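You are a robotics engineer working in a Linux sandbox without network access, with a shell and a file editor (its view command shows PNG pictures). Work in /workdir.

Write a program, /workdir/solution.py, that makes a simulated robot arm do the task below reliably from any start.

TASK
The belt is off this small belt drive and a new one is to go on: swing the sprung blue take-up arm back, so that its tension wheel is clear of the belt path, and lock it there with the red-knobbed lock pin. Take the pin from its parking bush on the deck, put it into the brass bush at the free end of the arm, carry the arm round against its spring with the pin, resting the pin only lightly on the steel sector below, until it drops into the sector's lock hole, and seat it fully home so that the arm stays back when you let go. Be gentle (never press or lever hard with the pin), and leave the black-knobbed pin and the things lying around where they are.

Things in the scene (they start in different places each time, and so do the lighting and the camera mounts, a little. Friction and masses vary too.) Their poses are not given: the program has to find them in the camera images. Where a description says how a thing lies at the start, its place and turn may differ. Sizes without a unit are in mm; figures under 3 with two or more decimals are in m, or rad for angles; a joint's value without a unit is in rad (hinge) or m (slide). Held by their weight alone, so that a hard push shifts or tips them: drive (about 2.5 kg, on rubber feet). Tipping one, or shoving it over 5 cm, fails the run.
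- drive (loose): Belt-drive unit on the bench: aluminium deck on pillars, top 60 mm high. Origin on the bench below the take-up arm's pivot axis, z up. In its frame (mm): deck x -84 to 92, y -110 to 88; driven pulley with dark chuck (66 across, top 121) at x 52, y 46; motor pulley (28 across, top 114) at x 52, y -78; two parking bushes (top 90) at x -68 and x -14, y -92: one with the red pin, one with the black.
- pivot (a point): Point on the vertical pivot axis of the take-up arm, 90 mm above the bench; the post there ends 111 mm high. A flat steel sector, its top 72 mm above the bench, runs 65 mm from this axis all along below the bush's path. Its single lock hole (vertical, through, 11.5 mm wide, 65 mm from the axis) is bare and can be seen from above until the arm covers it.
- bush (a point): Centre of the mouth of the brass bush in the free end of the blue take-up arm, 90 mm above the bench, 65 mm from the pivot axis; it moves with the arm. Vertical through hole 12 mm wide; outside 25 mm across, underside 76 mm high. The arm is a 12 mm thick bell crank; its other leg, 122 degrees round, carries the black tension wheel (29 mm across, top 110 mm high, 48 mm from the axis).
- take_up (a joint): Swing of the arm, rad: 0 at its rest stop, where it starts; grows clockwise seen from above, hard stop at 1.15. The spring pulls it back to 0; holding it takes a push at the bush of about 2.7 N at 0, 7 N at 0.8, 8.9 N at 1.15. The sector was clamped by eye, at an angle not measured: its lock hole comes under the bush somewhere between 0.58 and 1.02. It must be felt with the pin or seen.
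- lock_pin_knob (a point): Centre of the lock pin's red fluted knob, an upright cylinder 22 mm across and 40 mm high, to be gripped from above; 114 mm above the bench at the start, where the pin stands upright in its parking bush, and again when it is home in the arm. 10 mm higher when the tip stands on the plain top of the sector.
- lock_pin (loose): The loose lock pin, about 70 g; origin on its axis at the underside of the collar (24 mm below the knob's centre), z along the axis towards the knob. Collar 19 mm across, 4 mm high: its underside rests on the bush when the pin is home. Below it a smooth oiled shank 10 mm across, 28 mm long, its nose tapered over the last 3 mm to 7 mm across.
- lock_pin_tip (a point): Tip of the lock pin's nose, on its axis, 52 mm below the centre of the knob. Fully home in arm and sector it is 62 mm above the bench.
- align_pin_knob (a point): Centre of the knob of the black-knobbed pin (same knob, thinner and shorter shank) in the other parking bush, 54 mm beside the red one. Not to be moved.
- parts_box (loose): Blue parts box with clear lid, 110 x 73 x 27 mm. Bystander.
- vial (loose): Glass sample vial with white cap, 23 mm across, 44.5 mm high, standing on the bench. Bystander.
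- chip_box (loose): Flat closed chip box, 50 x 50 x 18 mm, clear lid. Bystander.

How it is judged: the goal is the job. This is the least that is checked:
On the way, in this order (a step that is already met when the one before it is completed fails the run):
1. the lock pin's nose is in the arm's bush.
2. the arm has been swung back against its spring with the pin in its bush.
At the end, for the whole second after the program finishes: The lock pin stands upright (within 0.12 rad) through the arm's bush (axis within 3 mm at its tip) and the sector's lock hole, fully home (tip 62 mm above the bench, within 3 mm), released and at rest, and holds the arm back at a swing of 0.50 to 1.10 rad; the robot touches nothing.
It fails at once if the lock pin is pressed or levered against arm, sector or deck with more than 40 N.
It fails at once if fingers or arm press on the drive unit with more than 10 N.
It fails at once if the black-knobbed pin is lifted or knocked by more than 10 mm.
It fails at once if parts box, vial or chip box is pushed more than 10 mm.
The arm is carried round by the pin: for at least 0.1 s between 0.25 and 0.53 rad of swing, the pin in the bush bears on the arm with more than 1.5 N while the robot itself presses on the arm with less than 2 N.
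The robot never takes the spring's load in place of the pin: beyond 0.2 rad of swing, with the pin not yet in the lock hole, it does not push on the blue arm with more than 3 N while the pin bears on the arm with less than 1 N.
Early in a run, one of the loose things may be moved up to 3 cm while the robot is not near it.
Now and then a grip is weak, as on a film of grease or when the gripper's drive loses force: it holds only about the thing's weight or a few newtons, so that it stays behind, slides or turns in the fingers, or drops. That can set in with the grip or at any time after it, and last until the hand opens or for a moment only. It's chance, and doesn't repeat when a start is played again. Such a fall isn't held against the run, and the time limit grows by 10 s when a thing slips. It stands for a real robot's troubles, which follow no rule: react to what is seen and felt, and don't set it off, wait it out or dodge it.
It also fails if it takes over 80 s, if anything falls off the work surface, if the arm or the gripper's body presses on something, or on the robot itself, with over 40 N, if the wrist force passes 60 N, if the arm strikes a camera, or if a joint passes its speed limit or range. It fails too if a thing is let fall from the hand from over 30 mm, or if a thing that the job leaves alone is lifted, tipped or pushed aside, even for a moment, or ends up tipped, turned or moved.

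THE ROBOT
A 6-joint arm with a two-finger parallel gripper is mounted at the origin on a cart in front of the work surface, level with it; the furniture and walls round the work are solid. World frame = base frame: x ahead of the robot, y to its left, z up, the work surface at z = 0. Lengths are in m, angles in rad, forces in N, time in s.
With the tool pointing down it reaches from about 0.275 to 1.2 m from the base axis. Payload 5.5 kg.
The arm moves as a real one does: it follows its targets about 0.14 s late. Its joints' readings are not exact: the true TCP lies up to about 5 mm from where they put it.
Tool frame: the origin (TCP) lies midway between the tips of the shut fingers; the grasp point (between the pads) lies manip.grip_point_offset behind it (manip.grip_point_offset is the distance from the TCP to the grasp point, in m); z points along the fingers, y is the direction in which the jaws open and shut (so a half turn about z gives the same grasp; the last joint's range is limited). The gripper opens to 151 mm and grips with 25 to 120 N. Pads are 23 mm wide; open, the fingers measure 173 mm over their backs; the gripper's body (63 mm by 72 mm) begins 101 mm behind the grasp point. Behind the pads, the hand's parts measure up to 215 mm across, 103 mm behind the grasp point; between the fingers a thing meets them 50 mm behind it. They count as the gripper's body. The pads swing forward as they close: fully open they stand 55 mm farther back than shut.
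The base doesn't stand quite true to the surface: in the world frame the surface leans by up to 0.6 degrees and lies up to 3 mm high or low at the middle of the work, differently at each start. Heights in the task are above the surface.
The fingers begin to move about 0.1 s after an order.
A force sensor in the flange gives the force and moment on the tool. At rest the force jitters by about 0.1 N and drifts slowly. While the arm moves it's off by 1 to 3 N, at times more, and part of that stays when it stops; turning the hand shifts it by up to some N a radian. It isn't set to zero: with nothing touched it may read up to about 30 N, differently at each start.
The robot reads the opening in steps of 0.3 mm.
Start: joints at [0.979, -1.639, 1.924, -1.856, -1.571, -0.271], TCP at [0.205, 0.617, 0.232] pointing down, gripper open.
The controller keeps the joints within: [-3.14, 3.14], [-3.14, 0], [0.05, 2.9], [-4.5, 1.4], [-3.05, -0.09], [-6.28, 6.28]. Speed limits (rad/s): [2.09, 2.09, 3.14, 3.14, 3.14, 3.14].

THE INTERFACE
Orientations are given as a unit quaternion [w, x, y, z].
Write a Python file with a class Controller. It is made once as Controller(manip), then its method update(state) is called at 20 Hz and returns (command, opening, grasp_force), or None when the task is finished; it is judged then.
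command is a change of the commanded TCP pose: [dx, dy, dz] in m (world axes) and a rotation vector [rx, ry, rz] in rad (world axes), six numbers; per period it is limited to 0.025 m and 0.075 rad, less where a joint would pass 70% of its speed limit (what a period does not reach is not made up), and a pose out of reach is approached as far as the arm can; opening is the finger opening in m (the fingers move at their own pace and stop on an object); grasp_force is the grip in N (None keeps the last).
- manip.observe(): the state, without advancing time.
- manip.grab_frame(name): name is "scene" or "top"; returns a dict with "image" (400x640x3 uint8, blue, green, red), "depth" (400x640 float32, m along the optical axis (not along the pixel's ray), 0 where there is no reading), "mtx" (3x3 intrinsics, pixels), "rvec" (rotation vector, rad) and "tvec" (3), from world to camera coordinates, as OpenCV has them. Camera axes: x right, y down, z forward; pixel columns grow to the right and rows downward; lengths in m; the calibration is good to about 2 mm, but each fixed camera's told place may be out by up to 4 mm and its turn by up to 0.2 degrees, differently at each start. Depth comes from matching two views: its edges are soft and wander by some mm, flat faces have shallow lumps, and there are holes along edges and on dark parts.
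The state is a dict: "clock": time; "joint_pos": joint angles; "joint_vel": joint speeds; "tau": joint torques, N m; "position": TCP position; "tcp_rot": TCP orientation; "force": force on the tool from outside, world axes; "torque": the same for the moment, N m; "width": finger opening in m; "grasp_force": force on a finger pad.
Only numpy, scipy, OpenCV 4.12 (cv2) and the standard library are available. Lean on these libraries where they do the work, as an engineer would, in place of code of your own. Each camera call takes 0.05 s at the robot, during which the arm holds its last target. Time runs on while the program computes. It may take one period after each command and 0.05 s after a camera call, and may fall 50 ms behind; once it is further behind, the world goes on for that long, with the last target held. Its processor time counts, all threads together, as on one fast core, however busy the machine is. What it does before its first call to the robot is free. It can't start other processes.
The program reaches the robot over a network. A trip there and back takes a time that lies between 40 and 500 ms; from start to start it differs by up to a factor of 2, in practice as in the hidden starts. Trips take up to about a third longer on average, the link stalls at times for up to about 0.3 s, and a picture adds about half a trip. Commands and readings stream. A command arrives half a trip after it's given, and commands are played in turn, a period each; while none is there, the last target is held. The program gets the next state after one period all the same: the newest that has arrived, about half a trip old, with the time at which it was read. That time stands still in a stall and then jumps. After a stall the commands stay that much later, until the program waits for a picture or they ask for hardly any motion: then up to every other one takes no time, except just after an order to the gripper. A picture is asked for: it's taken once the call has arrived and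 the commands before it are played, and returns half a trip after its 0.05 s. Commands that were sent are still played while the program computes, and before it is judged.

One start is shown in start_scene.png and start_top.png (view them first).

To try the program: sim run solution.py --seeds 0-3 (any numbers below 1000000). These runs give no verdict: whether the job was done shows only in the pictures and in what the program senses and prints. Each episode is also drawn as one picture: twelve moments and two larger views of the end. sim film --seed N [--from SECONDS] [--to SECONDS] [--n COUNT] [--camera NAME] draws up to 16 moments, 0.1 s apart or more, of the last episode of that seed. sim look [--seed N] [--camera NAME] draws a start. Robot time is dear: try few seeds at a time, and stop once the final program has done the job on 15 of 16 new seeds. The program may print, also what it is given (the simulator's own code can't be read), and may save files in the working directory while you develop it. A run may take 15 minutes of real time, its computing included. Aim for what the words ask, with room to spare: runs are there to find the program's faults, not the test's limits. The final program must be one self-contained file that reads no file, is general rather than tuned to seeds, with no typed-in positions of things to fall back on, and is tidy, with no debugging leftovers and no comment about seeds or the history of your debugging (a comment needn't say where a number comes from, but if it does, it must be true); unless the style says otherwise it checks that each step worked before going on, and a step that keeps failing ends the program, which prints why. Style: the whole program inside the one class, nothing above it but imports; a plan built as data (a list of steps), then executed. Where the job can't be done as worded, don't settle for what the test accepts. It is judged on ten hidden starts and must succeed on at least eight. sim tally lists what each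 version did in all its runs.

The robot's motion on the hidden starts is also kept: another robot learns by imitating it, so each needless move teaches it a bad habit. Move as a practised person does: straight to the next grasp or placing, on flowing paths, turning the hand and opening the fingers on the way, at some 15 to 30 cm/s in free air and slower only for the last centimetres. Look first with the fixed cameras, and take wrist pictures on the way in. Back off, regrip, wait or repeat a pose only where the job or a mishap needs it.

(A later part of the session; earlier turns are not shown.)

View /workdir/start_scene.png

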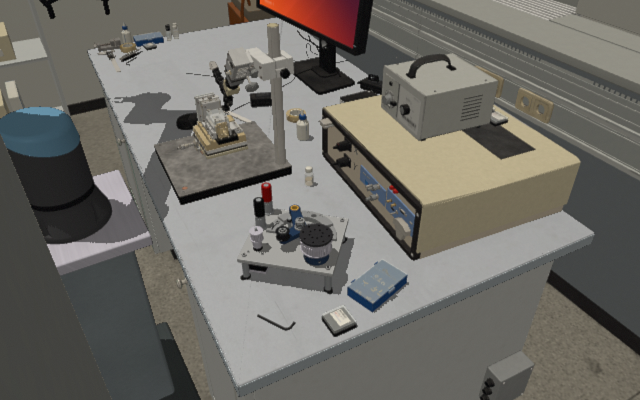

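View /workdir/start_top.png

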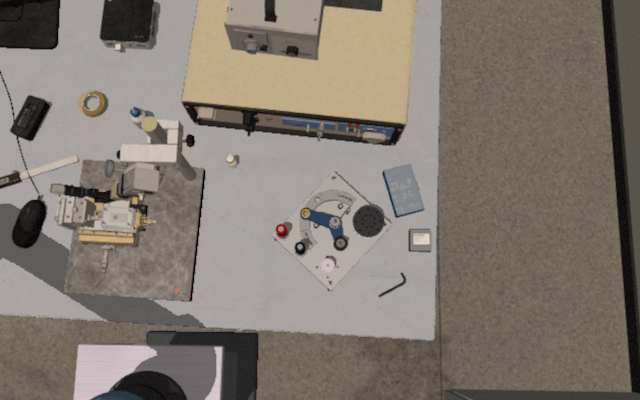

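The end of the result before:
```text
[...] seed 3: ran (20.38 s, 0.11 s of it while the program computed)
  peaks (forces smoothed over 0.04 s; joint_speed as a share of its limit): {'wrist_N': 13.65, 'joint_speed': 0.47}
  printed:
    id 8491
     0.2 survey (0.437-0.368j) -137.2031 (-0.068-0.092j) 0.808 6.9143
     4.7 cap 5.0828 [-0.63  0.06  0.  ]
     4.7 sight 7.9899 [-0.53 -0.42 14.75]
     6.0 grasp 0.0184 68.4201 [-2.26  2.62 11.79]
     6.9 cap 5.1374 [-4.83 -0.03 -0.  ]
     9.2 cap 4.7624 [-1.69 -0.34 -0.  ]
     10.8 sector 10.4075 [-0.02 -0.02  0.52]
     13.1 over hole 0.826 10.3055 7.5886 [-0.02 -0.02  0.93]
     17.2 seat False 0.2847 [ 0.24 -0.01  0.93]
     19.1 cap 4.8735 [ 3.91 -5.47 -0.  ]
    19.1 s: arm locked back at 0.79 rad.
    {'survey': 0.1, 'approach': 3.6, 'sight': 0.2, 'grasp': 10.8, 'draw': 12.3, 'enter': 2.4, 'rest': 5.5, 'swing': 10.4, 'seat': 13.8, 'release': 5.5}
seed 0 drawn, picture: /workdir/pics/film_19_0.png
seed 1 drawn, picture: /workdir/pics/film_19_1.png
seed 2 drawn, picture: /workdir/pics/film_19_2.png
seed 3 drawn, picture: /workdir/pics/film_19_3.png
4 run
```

```bash
cd /workdir; awk 'NR%3==0' runs/9295.txt; echo; awk 'NR%4==0 && $2>9 && $2<20' runs/692.txt
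```

View /workdir/pics/film_19_3.png

```text
grasp    5.03 |   71.65  -61.17   43.87 |   71.96  -60.99   43.36 |   0.2   0.5   0.2 | w 49.9 g 0 sw 0.000
grasp    5.18 |   68.36  -63.30   41.82 |   71.90  -61.00   43.39 |   0.2   0.6   0.1 | w 49.9 g 0 sw 0.000
grasp    5.33 |   68.01  -63.53   25.39 |   70.57  -61.87   44.65 |   0.4   0.5   0.5 | w 49.9 g 0 sw 0.000
grasp    5.47 |   67.99  -63.54    8.95 |   68.51  -62.77   39.44 |   0.0   0.5   1.3 | w 49.9 g 0 sw 0.000
grasp    5.62 |   67.99  -63.54    0.87 |   68.04  -63.37   24.12 |   0.3   0.2   0.3 | w 44.9 g 0 sw 0.000
grasp    5.79 |   67.99  -63.54    0.23 |   68.03  -63.61    7.94 |  -0.3   1.0   0.1 | w 34.0 g 0 sw 0.000
grasp    5.93 |   67.99  -63.54    0.23 |   68.07  -63.73    1.55 |   0.5   0.9   0.1 | w 34.0 g 0 sw 0.000
grasp    6.08 |   67.99  -63.54    0.63 |   68.02  -63.61    0.37 |   0.0   0.0   0.0 | w 28.5 g 0 sw 0.000
grasp    6.23 |   67.99  -63.54    0.63 |   67.90  -63.37    0.48 |   0.4  -1.5   6.2 | w 20.0 g 32 sw 0.000
draw     6.39 |   67.99  -63.54    2.64 |   67.82  -63.15    1.01 |   0.2  -0.2   4.8 | w 17.5 g 81 sw 0.000
draw     6.54 |   67.99  -63.54   13.45 |   67.86  -63.23    1.12 |  -0.3   0.5   0.3 | w 17.5 g 81 sw 0.000
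draw     6.67 |   67.99  -63.54   28.68 |   68.09  -63.65    3.61 |   0.1   1.2  -2.1 | w 17.5 g 81 sw 0.000
draw     6.84 |   67.99  -63.54   36.26 |   68.06  -63.62   15.76 |  -0.1   0.9  -1.6 | w 17.5 g 81 sw 0.000
enter    6.99 |   67.99  -63.54   36.93 |   67.95  -63.44   29.08 |   0.2   0.0  -0.7 | w 17.5 g 81 sw 0.000
enter    7.33 |   67.75  -59.46   39.74 |   68.00  -63.55   36.72 |   0.1   0.4  -1.6 | w 17.5 g 81 sw 0.000
enter    7.46 |   66.77  -43.08   42.77 |   68.10  -63.41   37.17 |   0.1  -0.3  -1.8 | w 17.5 g 81 sw 0.000
enter    7.62 |   65.47  -21.35   44.06 |   67.68  -57.31   39.88 |   0.0  -1.2  -1.5 | w 17.5 g 81 sw 0.000
enter    7.78 |   64.17    0.37   42.81 |   66.56  -39.96   42.87 |   0.2  -1.0  -1.0 | w 17.5 g 81 sw 0.000
enter    7.92 |   63.34   14.23   35.12 |   65.25  -18.89   43.88 |   0.6  -1.0  -0.2 | w 17.5 g 81 sw 0.000
enter    8.07 |   63.31   14.72   29.99 |   64.03    0.83   42.00 |   0.3  -0.2  -0.5 | w 17.5 g 81 sw 0.000
enter    8.22 |   63.31   14.72   29.92 |   63.39   12.32   34.83 |  -0.1   0.1  -0.9 | w 17.5 g 81 sw 0.000
enter    8.37 |   63.31   14.72   29.72 |   63.39   14.24   30.46 |  -0.5   0.1  -1.1 | w 17.5 g 81 sw 0.000
enter    8.53 |   63.31   14.72   29.12 |   63.35   14.59   29.88 |  -0.1  -0.2  -0.7 | w 17.5 g 81 sw 0.000
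enter    8.68 |   63.31   14.72   28.76 |   63.34   14.65   29.54 |  -0.3  -0.1  -0.8 | w 17.5 g 81 sw 0.000
enter    8.81 |   63.31   14.72   28.30 |   63.34   14.65   29.10 |  -0.1   0.0  -0.7 | w 17.5 g 81 sw 0.000
enter    8.97 |   63.31   14.72   27.84 |   63.34   14.66   28.64 |  -0.4  -0.1  -0.5 | w 17.5 g 81 sw 0.000
enter    9.12 |   63.31   14.72   27.37 |   63.34   14.65   28.17 |  -0.2  -0.1  -0.5 | w 17.5 g 81 sw 0.000
enter    9.27 |   63.31   14.72   26.94 |   63.34   14.65   27.74 |  -0.1   0.1  -0.4 | w 17.5 g 81 sw 0.000
enter    9.43 |   63.31   14.72   26.45 |   63.34   14.65   27.25 |  -0.1  -0.0  -0.5 | w 17.5 g 81 sw 0.000
enter    9.57 |   63.31   14.72   26.01 |   63.34   14.66   26.81 |  -0.1   0.2  -0.7 | w 17.5 g 81 sw 0.000
rest     9.90 |   63.31   14.72   25.59 |   63.35   14.74   26.00 |   0.1   0.6  -0.4 | w 17.5 g 81 sw 0.000
rest    10.06 |   63.31   14.72   21.76 |   63.35   14.76   25.90 |   0.4   0.9  -0.1 | w 17.5 g 81 sw 0.000
rest    10.19 |   63.31   14.72   16.74 |   63.33   14.82   25.08 |   0.6   0.8   0.1 | w 17.5 g 81 sw 0.000
rest    10.35 |   63.31   14.72   15.62 |   63.34   14.86   20.95 |   0.1   1.4  -0.5 | w 17.5 g 81 sw 0.000
rest    10.50 |   63.33   14.75   15.62 |   63.38   14.83   16.97 |   0.7   1.7  -0.2 | w 17.5 g 81 sw 0.000
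rest    10.66 |   63.35   14.80   15.38 |   63.37   14.85   15.82 |   0.5   1.8  -0.1 | w 17.5 g 81 sw 0.000
rest    10.81 |   63.36   14.82   15.16 |   63.38   14.88   15.66 |   0.4   1.2  -0.0 | w 17.5 g 81 sw 0.000
rest    10.96 |   63.37   14.84   14.88 |   63.40   14.89   15.38 |   0.5   1.2  -0.4 | w 17.5 g 81 sw 0.000
rest    11.11 |   63.38   14.85   14.65 |   63.41   14.90   15.15 |   0.3   0.8  -0.4 | w 17.5 g 81 sw 0.000
rest    11.26 |   63.38   14.86   14.38 |   63.42   14.91   14.88 |   0.0   0.8  -0.4 | w 17.5 g 81 sw 0.000
rest    11.41 |   63.38   14.86   14.13 |   63.42   14.92   14.63 |   0.1   0.9  -0.5 | w 17.5 g 81 sw 0.000
rest    11.56 |   63.38   14.86   13.88 |   63.42   14.92   14.38 |   0.2   0.8  -0.4 | w 17.5 g 81 sw 0.000
rest    11.70 |   63.38   14.86   13.64 |   63.42   14.92   14.14 |   0.2   0.8  -0.6 | w 17.5 g 81 sw 0.000
rest    11.85 |   63.38   14.86   13.39 |   63.42   14.92   13.89 |   0.2   0.9  -0.4 | w 17.5 g 81 sw 0.000
rest    11.99 |   63.39   14.88   13.15 |   63.43   14.92   13.65 |   0.5   1.0  -0.4 | w 17.5 g 81 sw 0.000
rest    12.15 |   63.40   14.89   12.88 |   63.43   14.92   13.38 |   0.4   1.1  -0.5 | w 17.5 g 81 sw 0.000
rest    12.29 |   63.40   14.89   12.64 |   63.43   14.93   13.14 |   0.3   0.7  -0.5 | w 17.5 g 81 sw 0.000
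rest    12.46 |   63.40   14.89   12.35 |   63.44   14.93   12.85 |   0.3   0.5  -0.6 | w 17.5 g 81 sw 0.000
rest    12.60 |   63.40   14.90   12.12 |   63.44   14.94   12.62 |   0.5   1.0  -0.4 | w 17.5 g 81 sw 0.000
rest    12.76 |   63.41   14.91   11.84 |   63.44   14.94   12.34 |   0.4   0.8  -0.3 | w 17.5 g 81 sw 0.000
rest    12.89 |   63.41   14.91   11.61 |   63.44   14.94   12.11 |   0.3   0.8  -0.4 | w 17.5 g 81 sw 0.000
rest    13.05 |   63.41   14.92   11.33 |   63.45   14.94   11.83 |   0.3   0.9  -0.4 | w 17.5 g 81 sw 0.000
rest    13.20 |   63.42   14.93   11.08 |   63.45   14.95   11.58 |   0.4   0.9  -0.3 | w 17.5 g 81 sw 0.000
rest    13.36 |   63.42   14.93   10.86 |   63.43   14.98   11.36 |   0.3  -0.1   1.7 | w 17.5 g 81 sw 0.000
rest    13.51 |   63.42   14.93   11.15 |   63.38   15.05   11.25 |   0.5  -1.4   4.8 | w 17.5 g 81 sw 0.000
swing   13.64 |   63.21   15.79   11.53 |   63.35   15.11   11.20 |   0.5  -1.9   6.0 | w 17.5 g 82 sw 0.014
swing   13.81 |   62.19   19.45   11.52 |   63.40   15.08   11.40 |   0.1  -0.4   0.5 | w 17.5 g 81 sw 0.072
swing   13.95 |   60.75   23.60   11.44 |   63.10   16.27   11.46 |  -0.2  -1.0  -0.6 | w 17.5 g 81 sw 0.140
swing   14.11 |   59.04   27.64   11.45 |   62.16   19.64   11.36 |   1.8  -4.5   3.3 | w 17.5 g 81 sw 0.207
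swing   14.25 |   57.05   31.55   11.46 |   60.83   23.46   11.35 |   2.3  -4.8   3.9 | w 17.5 g 81 sw 0.275
swing   14.41 |   54.81   35.32   11.49 |   59.00   27.68   11.34 |   2.7  -4.8   4.3 | w 17.5 g 81 sw 0.342
swing   14.56 |   52.31   38.93   11.53 |   57.09   31.55   11.34 |   3.2  -5.3   4.4 | w 17.5 g 81 sw 0.410
swing   14.70 |   49.58   42.37   11.56 |   55.02   35.09   11.35 |   4.0  -5.4   4.3 | w 17.5 g 81 sw 0.477
swing   14.85 |   46.62   45.61   11.60 |   52.59   38.67   11.36 |   4.4  -5.5   4.2 | w 17.5 g 81 sw 0.545
swing   15.00 |   43.45   48.65   11.63 |   49.91   42.08   11.37 |   5.0  -5.5   4.1 | w 17.5 g 81 sw 0.612
swing   15.15 |   41.21   50.57   11.67 |   47.02   45.30   11.38 |   5.7  -5.8   4.0 | w 17.5 g 81 sw 0.658
swing   15.30 |   41.00   50.74   11.69 |   44.02   48.23   11.37 |   6.0  -4.1   2.6 | w 17.5 g 81 sw 0.662
swing   15.45 |   41.00   50.74   11.49 |   42.16   49.89   11.32 |   6.4  -3.1   1.1 | w 17.5 g 81 sw 0.662
swing   15.61 |   41.00   50.74   10.89 |   41.77   50.23   11.29 |   6.0  -3.1   0.6 | w 17.5 g 81 sw 0.662
swing   15.75 |   41.00   50.74   10.65 |   41.72   50.36   11.08 |   6.4  -2.1   1.0 | w 17.5 g 81 sw 0.662
swing   15.90 |   41.00   50.74   10.24 |   41.71   50.43   10.67 |   6.5  -2.1   1.3 | w 17.5 g 81 sw 0.662
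swing   16.06 |   41.01   50.75    9.92 |   41.69   50.49   10.35 |   6.4  -1.7   1.5 | w 17.5 g 81 sw 0.662
swing   16.21 |   41.01   50.77    9.62 |   41.67   50.54   10.05 |   6.1  -1.8   1.7 | w 17.5 g 81 sw 0.662
swing   16.36 |   41.02   50.79    9.33 |   41.65   50.60    9.76 |   6.1  -1.5   2.1 | w 17.5 g 81 sw 0.662
swing   16.50 |   41.01   50.81    9.08 |   41.64   50.66    9.51 |   6.1  -1.3   2.1 | w 17.5 g 81 sw 0.662
swing   16.65 |   41.01   50.85    8.85 |   41.62   50.71    9.28 |   6.0  -1.2   2.3 | w 17.5 g 81 sw 0.662
swing   16.79 |   41.01   50.88    8.65 |   41.60   50.76    9.08 |   5.7  -1.1   2.1 | w 17.5 g 81 sw 0.662
swing   16.95 |   41.00   50.94    8.42 |   41.58   50.82    8.85 |   5.7  -0.8   2.7 | w 17.5 g 81 sw 0.662
swing   17.10 |   40.98   50.99    8.22 |   41.56   50.88    8.65 |   5.9  -0.7   3.0 | w 17.5 g 81 sw 0.662
swing   17.23 |   40.95   51.05    8.04 |   41.54   50.95    8.46 |   5.4  -0.8   3.2 | w 17.5 g 81 sw 0.662
swing   17.40 |   40.92   51.11    7.77 |   41.51   51.02    8.20 |   5.4  -0.8   2.9 | w 17.5 g 81 sw 0.662
swing   17.55 |   40.89   51.16    7.57 |   41.49   51.07    8.00 |   5.6  -1.0   3.2 | w 17.5 g 81 sw 0.662
swing   17.71 |   40.85   51.23    7.28 |   41.45   51.13    7.71 |   4.9  -0.5   1.7 | w 17.5 g 81 sw 0.662
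swing   17.85 |   40.82   51.30    7.04 |   41.43   51.17    7.47 |   5.4  -0.6   1.5 | w 17.5 g 81 sw 0.662
swing   17.99 |   40.79   51.36    6.78 |   41.40   51.22    7.21 |   5.5  -0.6   2.0 | w 17.5 g 81 sw 0.662
seat    18.16 |   40.79   51.36    6.18 |   41.37   51.26    6.92 |   5.5  -0.7   2.0 | w 17.5 g 81 sw 0.662
seat    18.31 |   40.79   51.36    5.58 |   41.36   51.29    6.54 |   5.3  -0.6   2.1 | w 17.5 g 81 sw 0.662
seat    18.38 |   40.79   51.36    5.18 |   41.36   51.30    6.30 |   5.5  -0.7   2.1 | w 17.5 g 81 sw 0.662
seat    18.60 |   40.79   51.36    4.58 |   41.36   51.31    5.58 |   5.3  -0.7   2.3 | w 17.5 g 81 sw 0.662
seat    18.76 |   40.79   51.36    3.99 |   41.36   51.32    5.10 |   5.5  -0.6   2.1 | w 17.5 g 81 sw 0.662
seat    18.89 |   40.79   51.36    3.50 |   41.36   51.32    4.59 |   5.5  -0.3   2.2 | w 17.5 g 81 sw 0.662
seat    19.03 |   40.79   51.36    2.93 |   41.36   51.32    4.04 |   5.3  -0.3   1.9 | w 17.5 g 81 sw 0.662
seat    19.21 |   40.79   51.36    2.33 |   41.36   51.32    3.43 |   5.6  -0.4   2.0 | w 17.5 g 81 sw 0.662
seat    19.35 |   40.79   51.36    1.79 |   41.36   51.32    2.89 |   5.4  -0.4   1.8 | w 17.5 g 81 sw 0.662
seat    19.51 |   40.79   51.36    1.19 |   41.37   51.32    2.30 |   5.5  -0.3   2.1 | w 17.5 g 81 sw 0.662
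seat    19.65 |   40.79   51.36    0.66 |   41.37   51.32    1.76 |   5.9  -0.4   2.2 | w 17.5 g 81 sw 0.662
seat    19.80 |   40.81   51.34    0.24 |   41.33   51.41    1.35 |   6.5  -2.3   7.3 | w 17.5 g 81 sw 0.662
seat    19.95 |   40.96   51.20    0.79 |   41.17   51.63    1.15 |   5.7  -3.4  12.1 | w 17.5 g 82 sw 0.659
seat    20.11 |   41.42   50.83    0.79 |   41.04   51.80    1.10 |   5.5  -3.3  13.1 | w 17.5 g 82 sw 0.650
seat    20.24 |   41.86   50.46    0.79 |   41.31   51.55    1.23 |   5.6  -2.2   9.3 | w 17.5 g 82 sw 0.641
seat    20.39 |   42.31   50.08    0.80 |   41.70   51.25    1.27 |   4.7  -0.3   7.4 | w 17.5 g 82 sw 0.632
release 20.55 |   42.46   49.95    0.80 |   42.08   50.99    1.32 |   2.7   2.6   4.0 | w 17.5 g 81 sw 0.629
release 20.71 |   42.46   49.95    0.80 |   42.35   50.79    1.36 |   1.6   4.7   1.6 | w 17.5 g 81 sw 0.629
release 20.86 |   42.46   49.95    1.48 |   42.46   49.97    0.81 |  -0.3   0.3   0.1 | w 39.7 g 0 sw 0.629
release 20.98 |   42.46   49.95   10.37 |   42.46   49.95    0.81 |  -0.3   0.2   0.1 | w 49.9 g 0 sw 0.629
release 21.15 |   42.46   49.95   29.90 |   42.51   49.80    2.53 |   0.2   0.4  -1.0 | w 49.9 g 0 sw 0.629
release 21.30 |   42.46   49.95   49.42 |   42.54   49.72   12.51 |   0.5  -0.6  -1.9 | w 49.9 g 0 sw 0.629
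release 21.45 |   42.46   49.95   58.32 |   42.46   49.94   31.25 |  -0.4   0.0  -0.7 | w 49.9 g 0 sw 0.629
release 21.60 |   42.46   49.95   59.00 |   42.36   50.20   49.06 |   0.4   0.0  -0.3 | w 49.9 g 0 sw 0.629

enter    9.13 |   61.98  -19.58   27.95 |   62.00  -19.63   28.75 |  -0.2   0.2  -0.7 | w 20.3 g 28 sw 0.000
enter    9.34 |   61.98  -19.58   27.37 |   62.00  -19.63   28.17 |  -0.0   0.2  -0.5 | w 20.3 g 28 sw 0.000
enter    9.53 |   61.98  -19.58   26.83 |   62.00  -19.63   27.63 |  -0.3   0.2  -0.3 | w 20.3 g 28 sw 0.000
rest     9.74 |   61.98  -19.58   26.56 |   62.00  -19.63   27.06 |  -0.1   0.0  -0.5 | w 20.3 g 28 sw 0.000
rest    10.18 |   61.98  -19.58   22.52 |   62.00  -19.63   26.54 |   0.0   0.0  -0.5 | w 20.3 g 28 sw 0.000
rest    10.39 |   61.98  -19.58   15.05 |   61.96  -19.50   24.43 |   0.1   0.2   0.1 | w 20.3 g 28 sw 0.000
rest    10.59 |   61.98  -19.58   12.68 |   61.99  -19.51   18.26 |   0.1   0.9  -0.2 | w 20.3 g 28 sw 0.000
rest    10.79 |   61.99  -19.56   12.68 |   62.02  -19.54   13.44 |   0.0   1.2  -0.3 | w 20.3 g 28 sw 0.000
rest    10.98 |   61.99  -19.55   12.24 |   62.01  -19.51   12.74 |   0.1   1.0  -0.3 | w 20.3 g 28 sw 0.000
rest    11.19 |   61.99  -19.54   11.93 |   62.01  -19.50   12.43 |  -0.1   1.0  -0.2 | w 20.3 g 28 sw 0.000
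rest    11.39 |   61.99  -19.54   11.63 |   62.01  -19.50   12.13 |  -0.2   0.7  -0.2 | w 20.3 g 28 sw 0.000
rest    11.58 |   61.99  -19.54   11.31 |   62.02  -19.50   11.81 |  -0.0   1.0  -0.5 | w 20.3 g 28 sw 0.000
rest    11.79 |   61.99  -19.54   10.99 |   62.01  -19.50   11.49 |   0.2   0.9  -0.0 | w 20.3 g 28 sw 0.000
rest    11.99 |   61.99  -19.54   10.66 |   62.02  -19.50   11.16 |   0.0   0.8   0.1 | w 20.3 g 28 sw 0.000
rest    12.19 |   61.99  -19.54   10.48 |   61.93  -19.41   10.98 |   0.1  -0.2   2.9 | w 20.3 g 28 sw 0.000
swing   12.39 |   62.26  -18.68   11.15 |   61.89  -19.37   10.79 |  -0.1  -0.2   3.3 | w 20.3 g 28 sw 0.014
swing   12.58 |   63.58  -13.52   11.10 |   62.04  -19.34   11.01 |  -0.4   0.3  -0.6 | w 20.3 g 27 sw 0.096
swing   12.79 |   64.55   -7.68   11.03 |   62.95  -16.35   11.03 |  -0.2  -3.8   1.4 | w 20.3 g 28 sw 0.187
swing   12.99 |   64.99   -1.78   11.03 |   64.10  -10.96   10.92 |  -0.3  -4.4   2.4 | w 20.3 g 28 sw 0.278
swing   13.19 |   64.89    4.14   11.02 |   64.81   -5.17   10.85 |  -0.5  -5.1   2.2 | w 20.3 g 28 sw 0.369
swing   13.39 |   64.24   10.03   11.02 |   65.04    0.64   10.78 |   0.3  -5.7   2.1 | w 20.3 g 28 sw 0.460
swing   13.58 |   63.06   15.83   10.97 |   64.75    6.20   10.67 |  -0.0  -6.0   0.9 | w 20.3 g 28 sw 0.551
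swing   13.79 |   61.34   21.50   10.92 |   63.82   12.24   10.61 |   0.0  -6.3   1.4 | w 20.3 g 28 sw 0.642
swing   13.98 |   59.10   26.97   10.88 |   62.46   17.67   10.53 |   0.7  -7.1   1.5 | w 20.3 g 28 sw 0.734
swing   14.19 |   56.33   32.21   10.84 |   60.42   23.39   10.42 |   0.5  -7.7   2.0 | w 20.3 g 28 sw 0.825
swing   14.38 |   53.07   37.15   10.77 |   58.00   28.44   10.32 |   0.5  -8.1   1.4 | w 20.3 g 28 sw 0.916
swing   14.59 |   51.03   39.66   10.73 |   54.93   33.64   10.19 |   1.1  -9.4   1.9 | w 20.5 g 28 sw 0.966
swing   14.78 |   50.98   39.66   10.73 |   52.23   37.36   10.08 |   0.7  -9.4   1.2 | w 20.5 g 28 sw 0.966
swing   14.98 |   50.98   39.66    9.93 |   51.29   38.46   10.03 |   0.6  -9.3   1.1 | w 20.5 g 28 sw 0.966
swing   15.19 |   50.98   39.66    9.62 |   51.15   38.65    9.75 |   0.4  -9.7   3.2 | w 20.5 g 28 sw 0.966
swing   15.38 |   50.98   39.66    9.20 |   51.11   38.67    9.33 |   0.5  -9.7   3.4 | w 20.5 g 28 sw 0.966
swing   15.58 |   50.98   39.66    8.76 |   51.11   38.67    8.89 |   0.4  -9.6   3.6 | w 20.5 g 28 sw 0.966
swing   15.78 |   50.98   39.66    8.35 |   51.11   38.66    8.48 |   0.4  -9.6   3.7 | w 20.5 g 28 sw 0.966
swing   15.98 |   50.98   39.66    7.92 |   51.11   38.66    8.05 |   0.3  -9.6   3.6 | w 20.5 g 28 sw 0.966
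swing   16.19 |   50.98   39.66    7.49 |   51.11   38.65    7.62 |   0.4  -9.6   3.8 | w 20.5 g 28 sw 0.966
swing   16.38 |   50.98   39.66    7.07 |   51.11   38.64    7.20 |   0.1  -9.7   3.7 | w 20.5 g 28 sw 0.966
seat    16.57 |   50.98   39.66    6.55 |   51.11   38.64    6.79 |   0.2  -9.5   3.7 | w 20.5 g 28 sw 0.966
seat    16.79 |   50.98   39.66    5.75 |   51.11   38.64    6.31 |  -0.1  -9.4   3.5 | w 20.5 g 28 sw 0.966
seat    16.97 |   50.98   39.66    5.07 |   51.12   38.63    5.71 |  -0.2  -9.3   3.4 | w 20.5 g 28 sw 0.966
seat    17.19 |   50.98   39.66    4.27 |   51.11   38.64    5.09 |  -0.2  -9.6   3.4 | w 20.5 g 28 sw 0.966
seat    17.39 |   50.98   39.66    3.65 |   51.12   38.63    4.27 |   0.0  -9.6   3.4 | w 20.5 g 28 sw 0.966
seat    17.59 |   50.98   39.66    2.85 |   51.12   38.62    3.60 |   0.0  -9.1   3.3 | w 20.5 g 28 sw 0.966
seat    17.79 |   50.98   39.65    2.20 |   51.05   38.78    3.04 |   0.3 -10.9   8.8 | w 18.6 g 80 sw 0.966
seat    17.99 |   51.22   39.32    2.74 |   50.85   39.07    2.74 |   0.7 -14.0  17.6 | w 18.6 g 80 sw 0.960
seat    18.19 |   51.69   38.70    2.75 |   50.87   39.22    2.85 |  -1.0  -7.2   8.8 | w 18.6 g 80 sw 0.948
seat    18.39 |   52.15   38.07    2.75 |   51.22   38.82    2.94 |  -1.6  -5.1   6.5 | w 18.6 g 80 sw 0.936
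seat    18.59 |   52.61   37.44    2.75 |   51.62   38.27    3.01 |  -1.9  -5.0   6.9 | w 18.6 g 80 sw 0.924
seat    18.77 |   52.83   37.12    2.75 |   52.00   37.74    3.06 |  -2.0  -4.8   7.2 | w 18.6 g 80 sw 0.918
regrasp 18.97 |   53.91   35.54    3.26 |   52.34   37.25    3.09 |  -2.1  -4.8   7.4 | w 18.6 g 80 sw 0.889
regrasp 19.18 |   56.86   30.58    3.28 |   52.67   36.70    3.26 |  -1.8  -5.8   5.0 | w 18.6 g 80 sw 0.800
regrasp 19.38 |   59.42   25.26    3.30 |   53.31   35.71    3.30 |  -2.1  -5.2   4.7 | w 18.6 g 80 sw 0.709
regrasp 19.57 |   61.49   19.73    3.31 |   55.79   31.52    3.35 |  -3.5  -5.5   4.5 | w 18.6 g 80 sw 0.618
regrasp 19.79 |   63.04   14.03    3.32 |   58.48   25.85    3.38 |  -4.9  -5.4   4.3 | w 18.6 g 80 sw 0.527
regrasp 19.99 |   64.08    8.22    3.33 |   60.49   20.36    3.41 |  -6.9  -4.9   3.0 | w 18.6 g 80 sw 0.436
```

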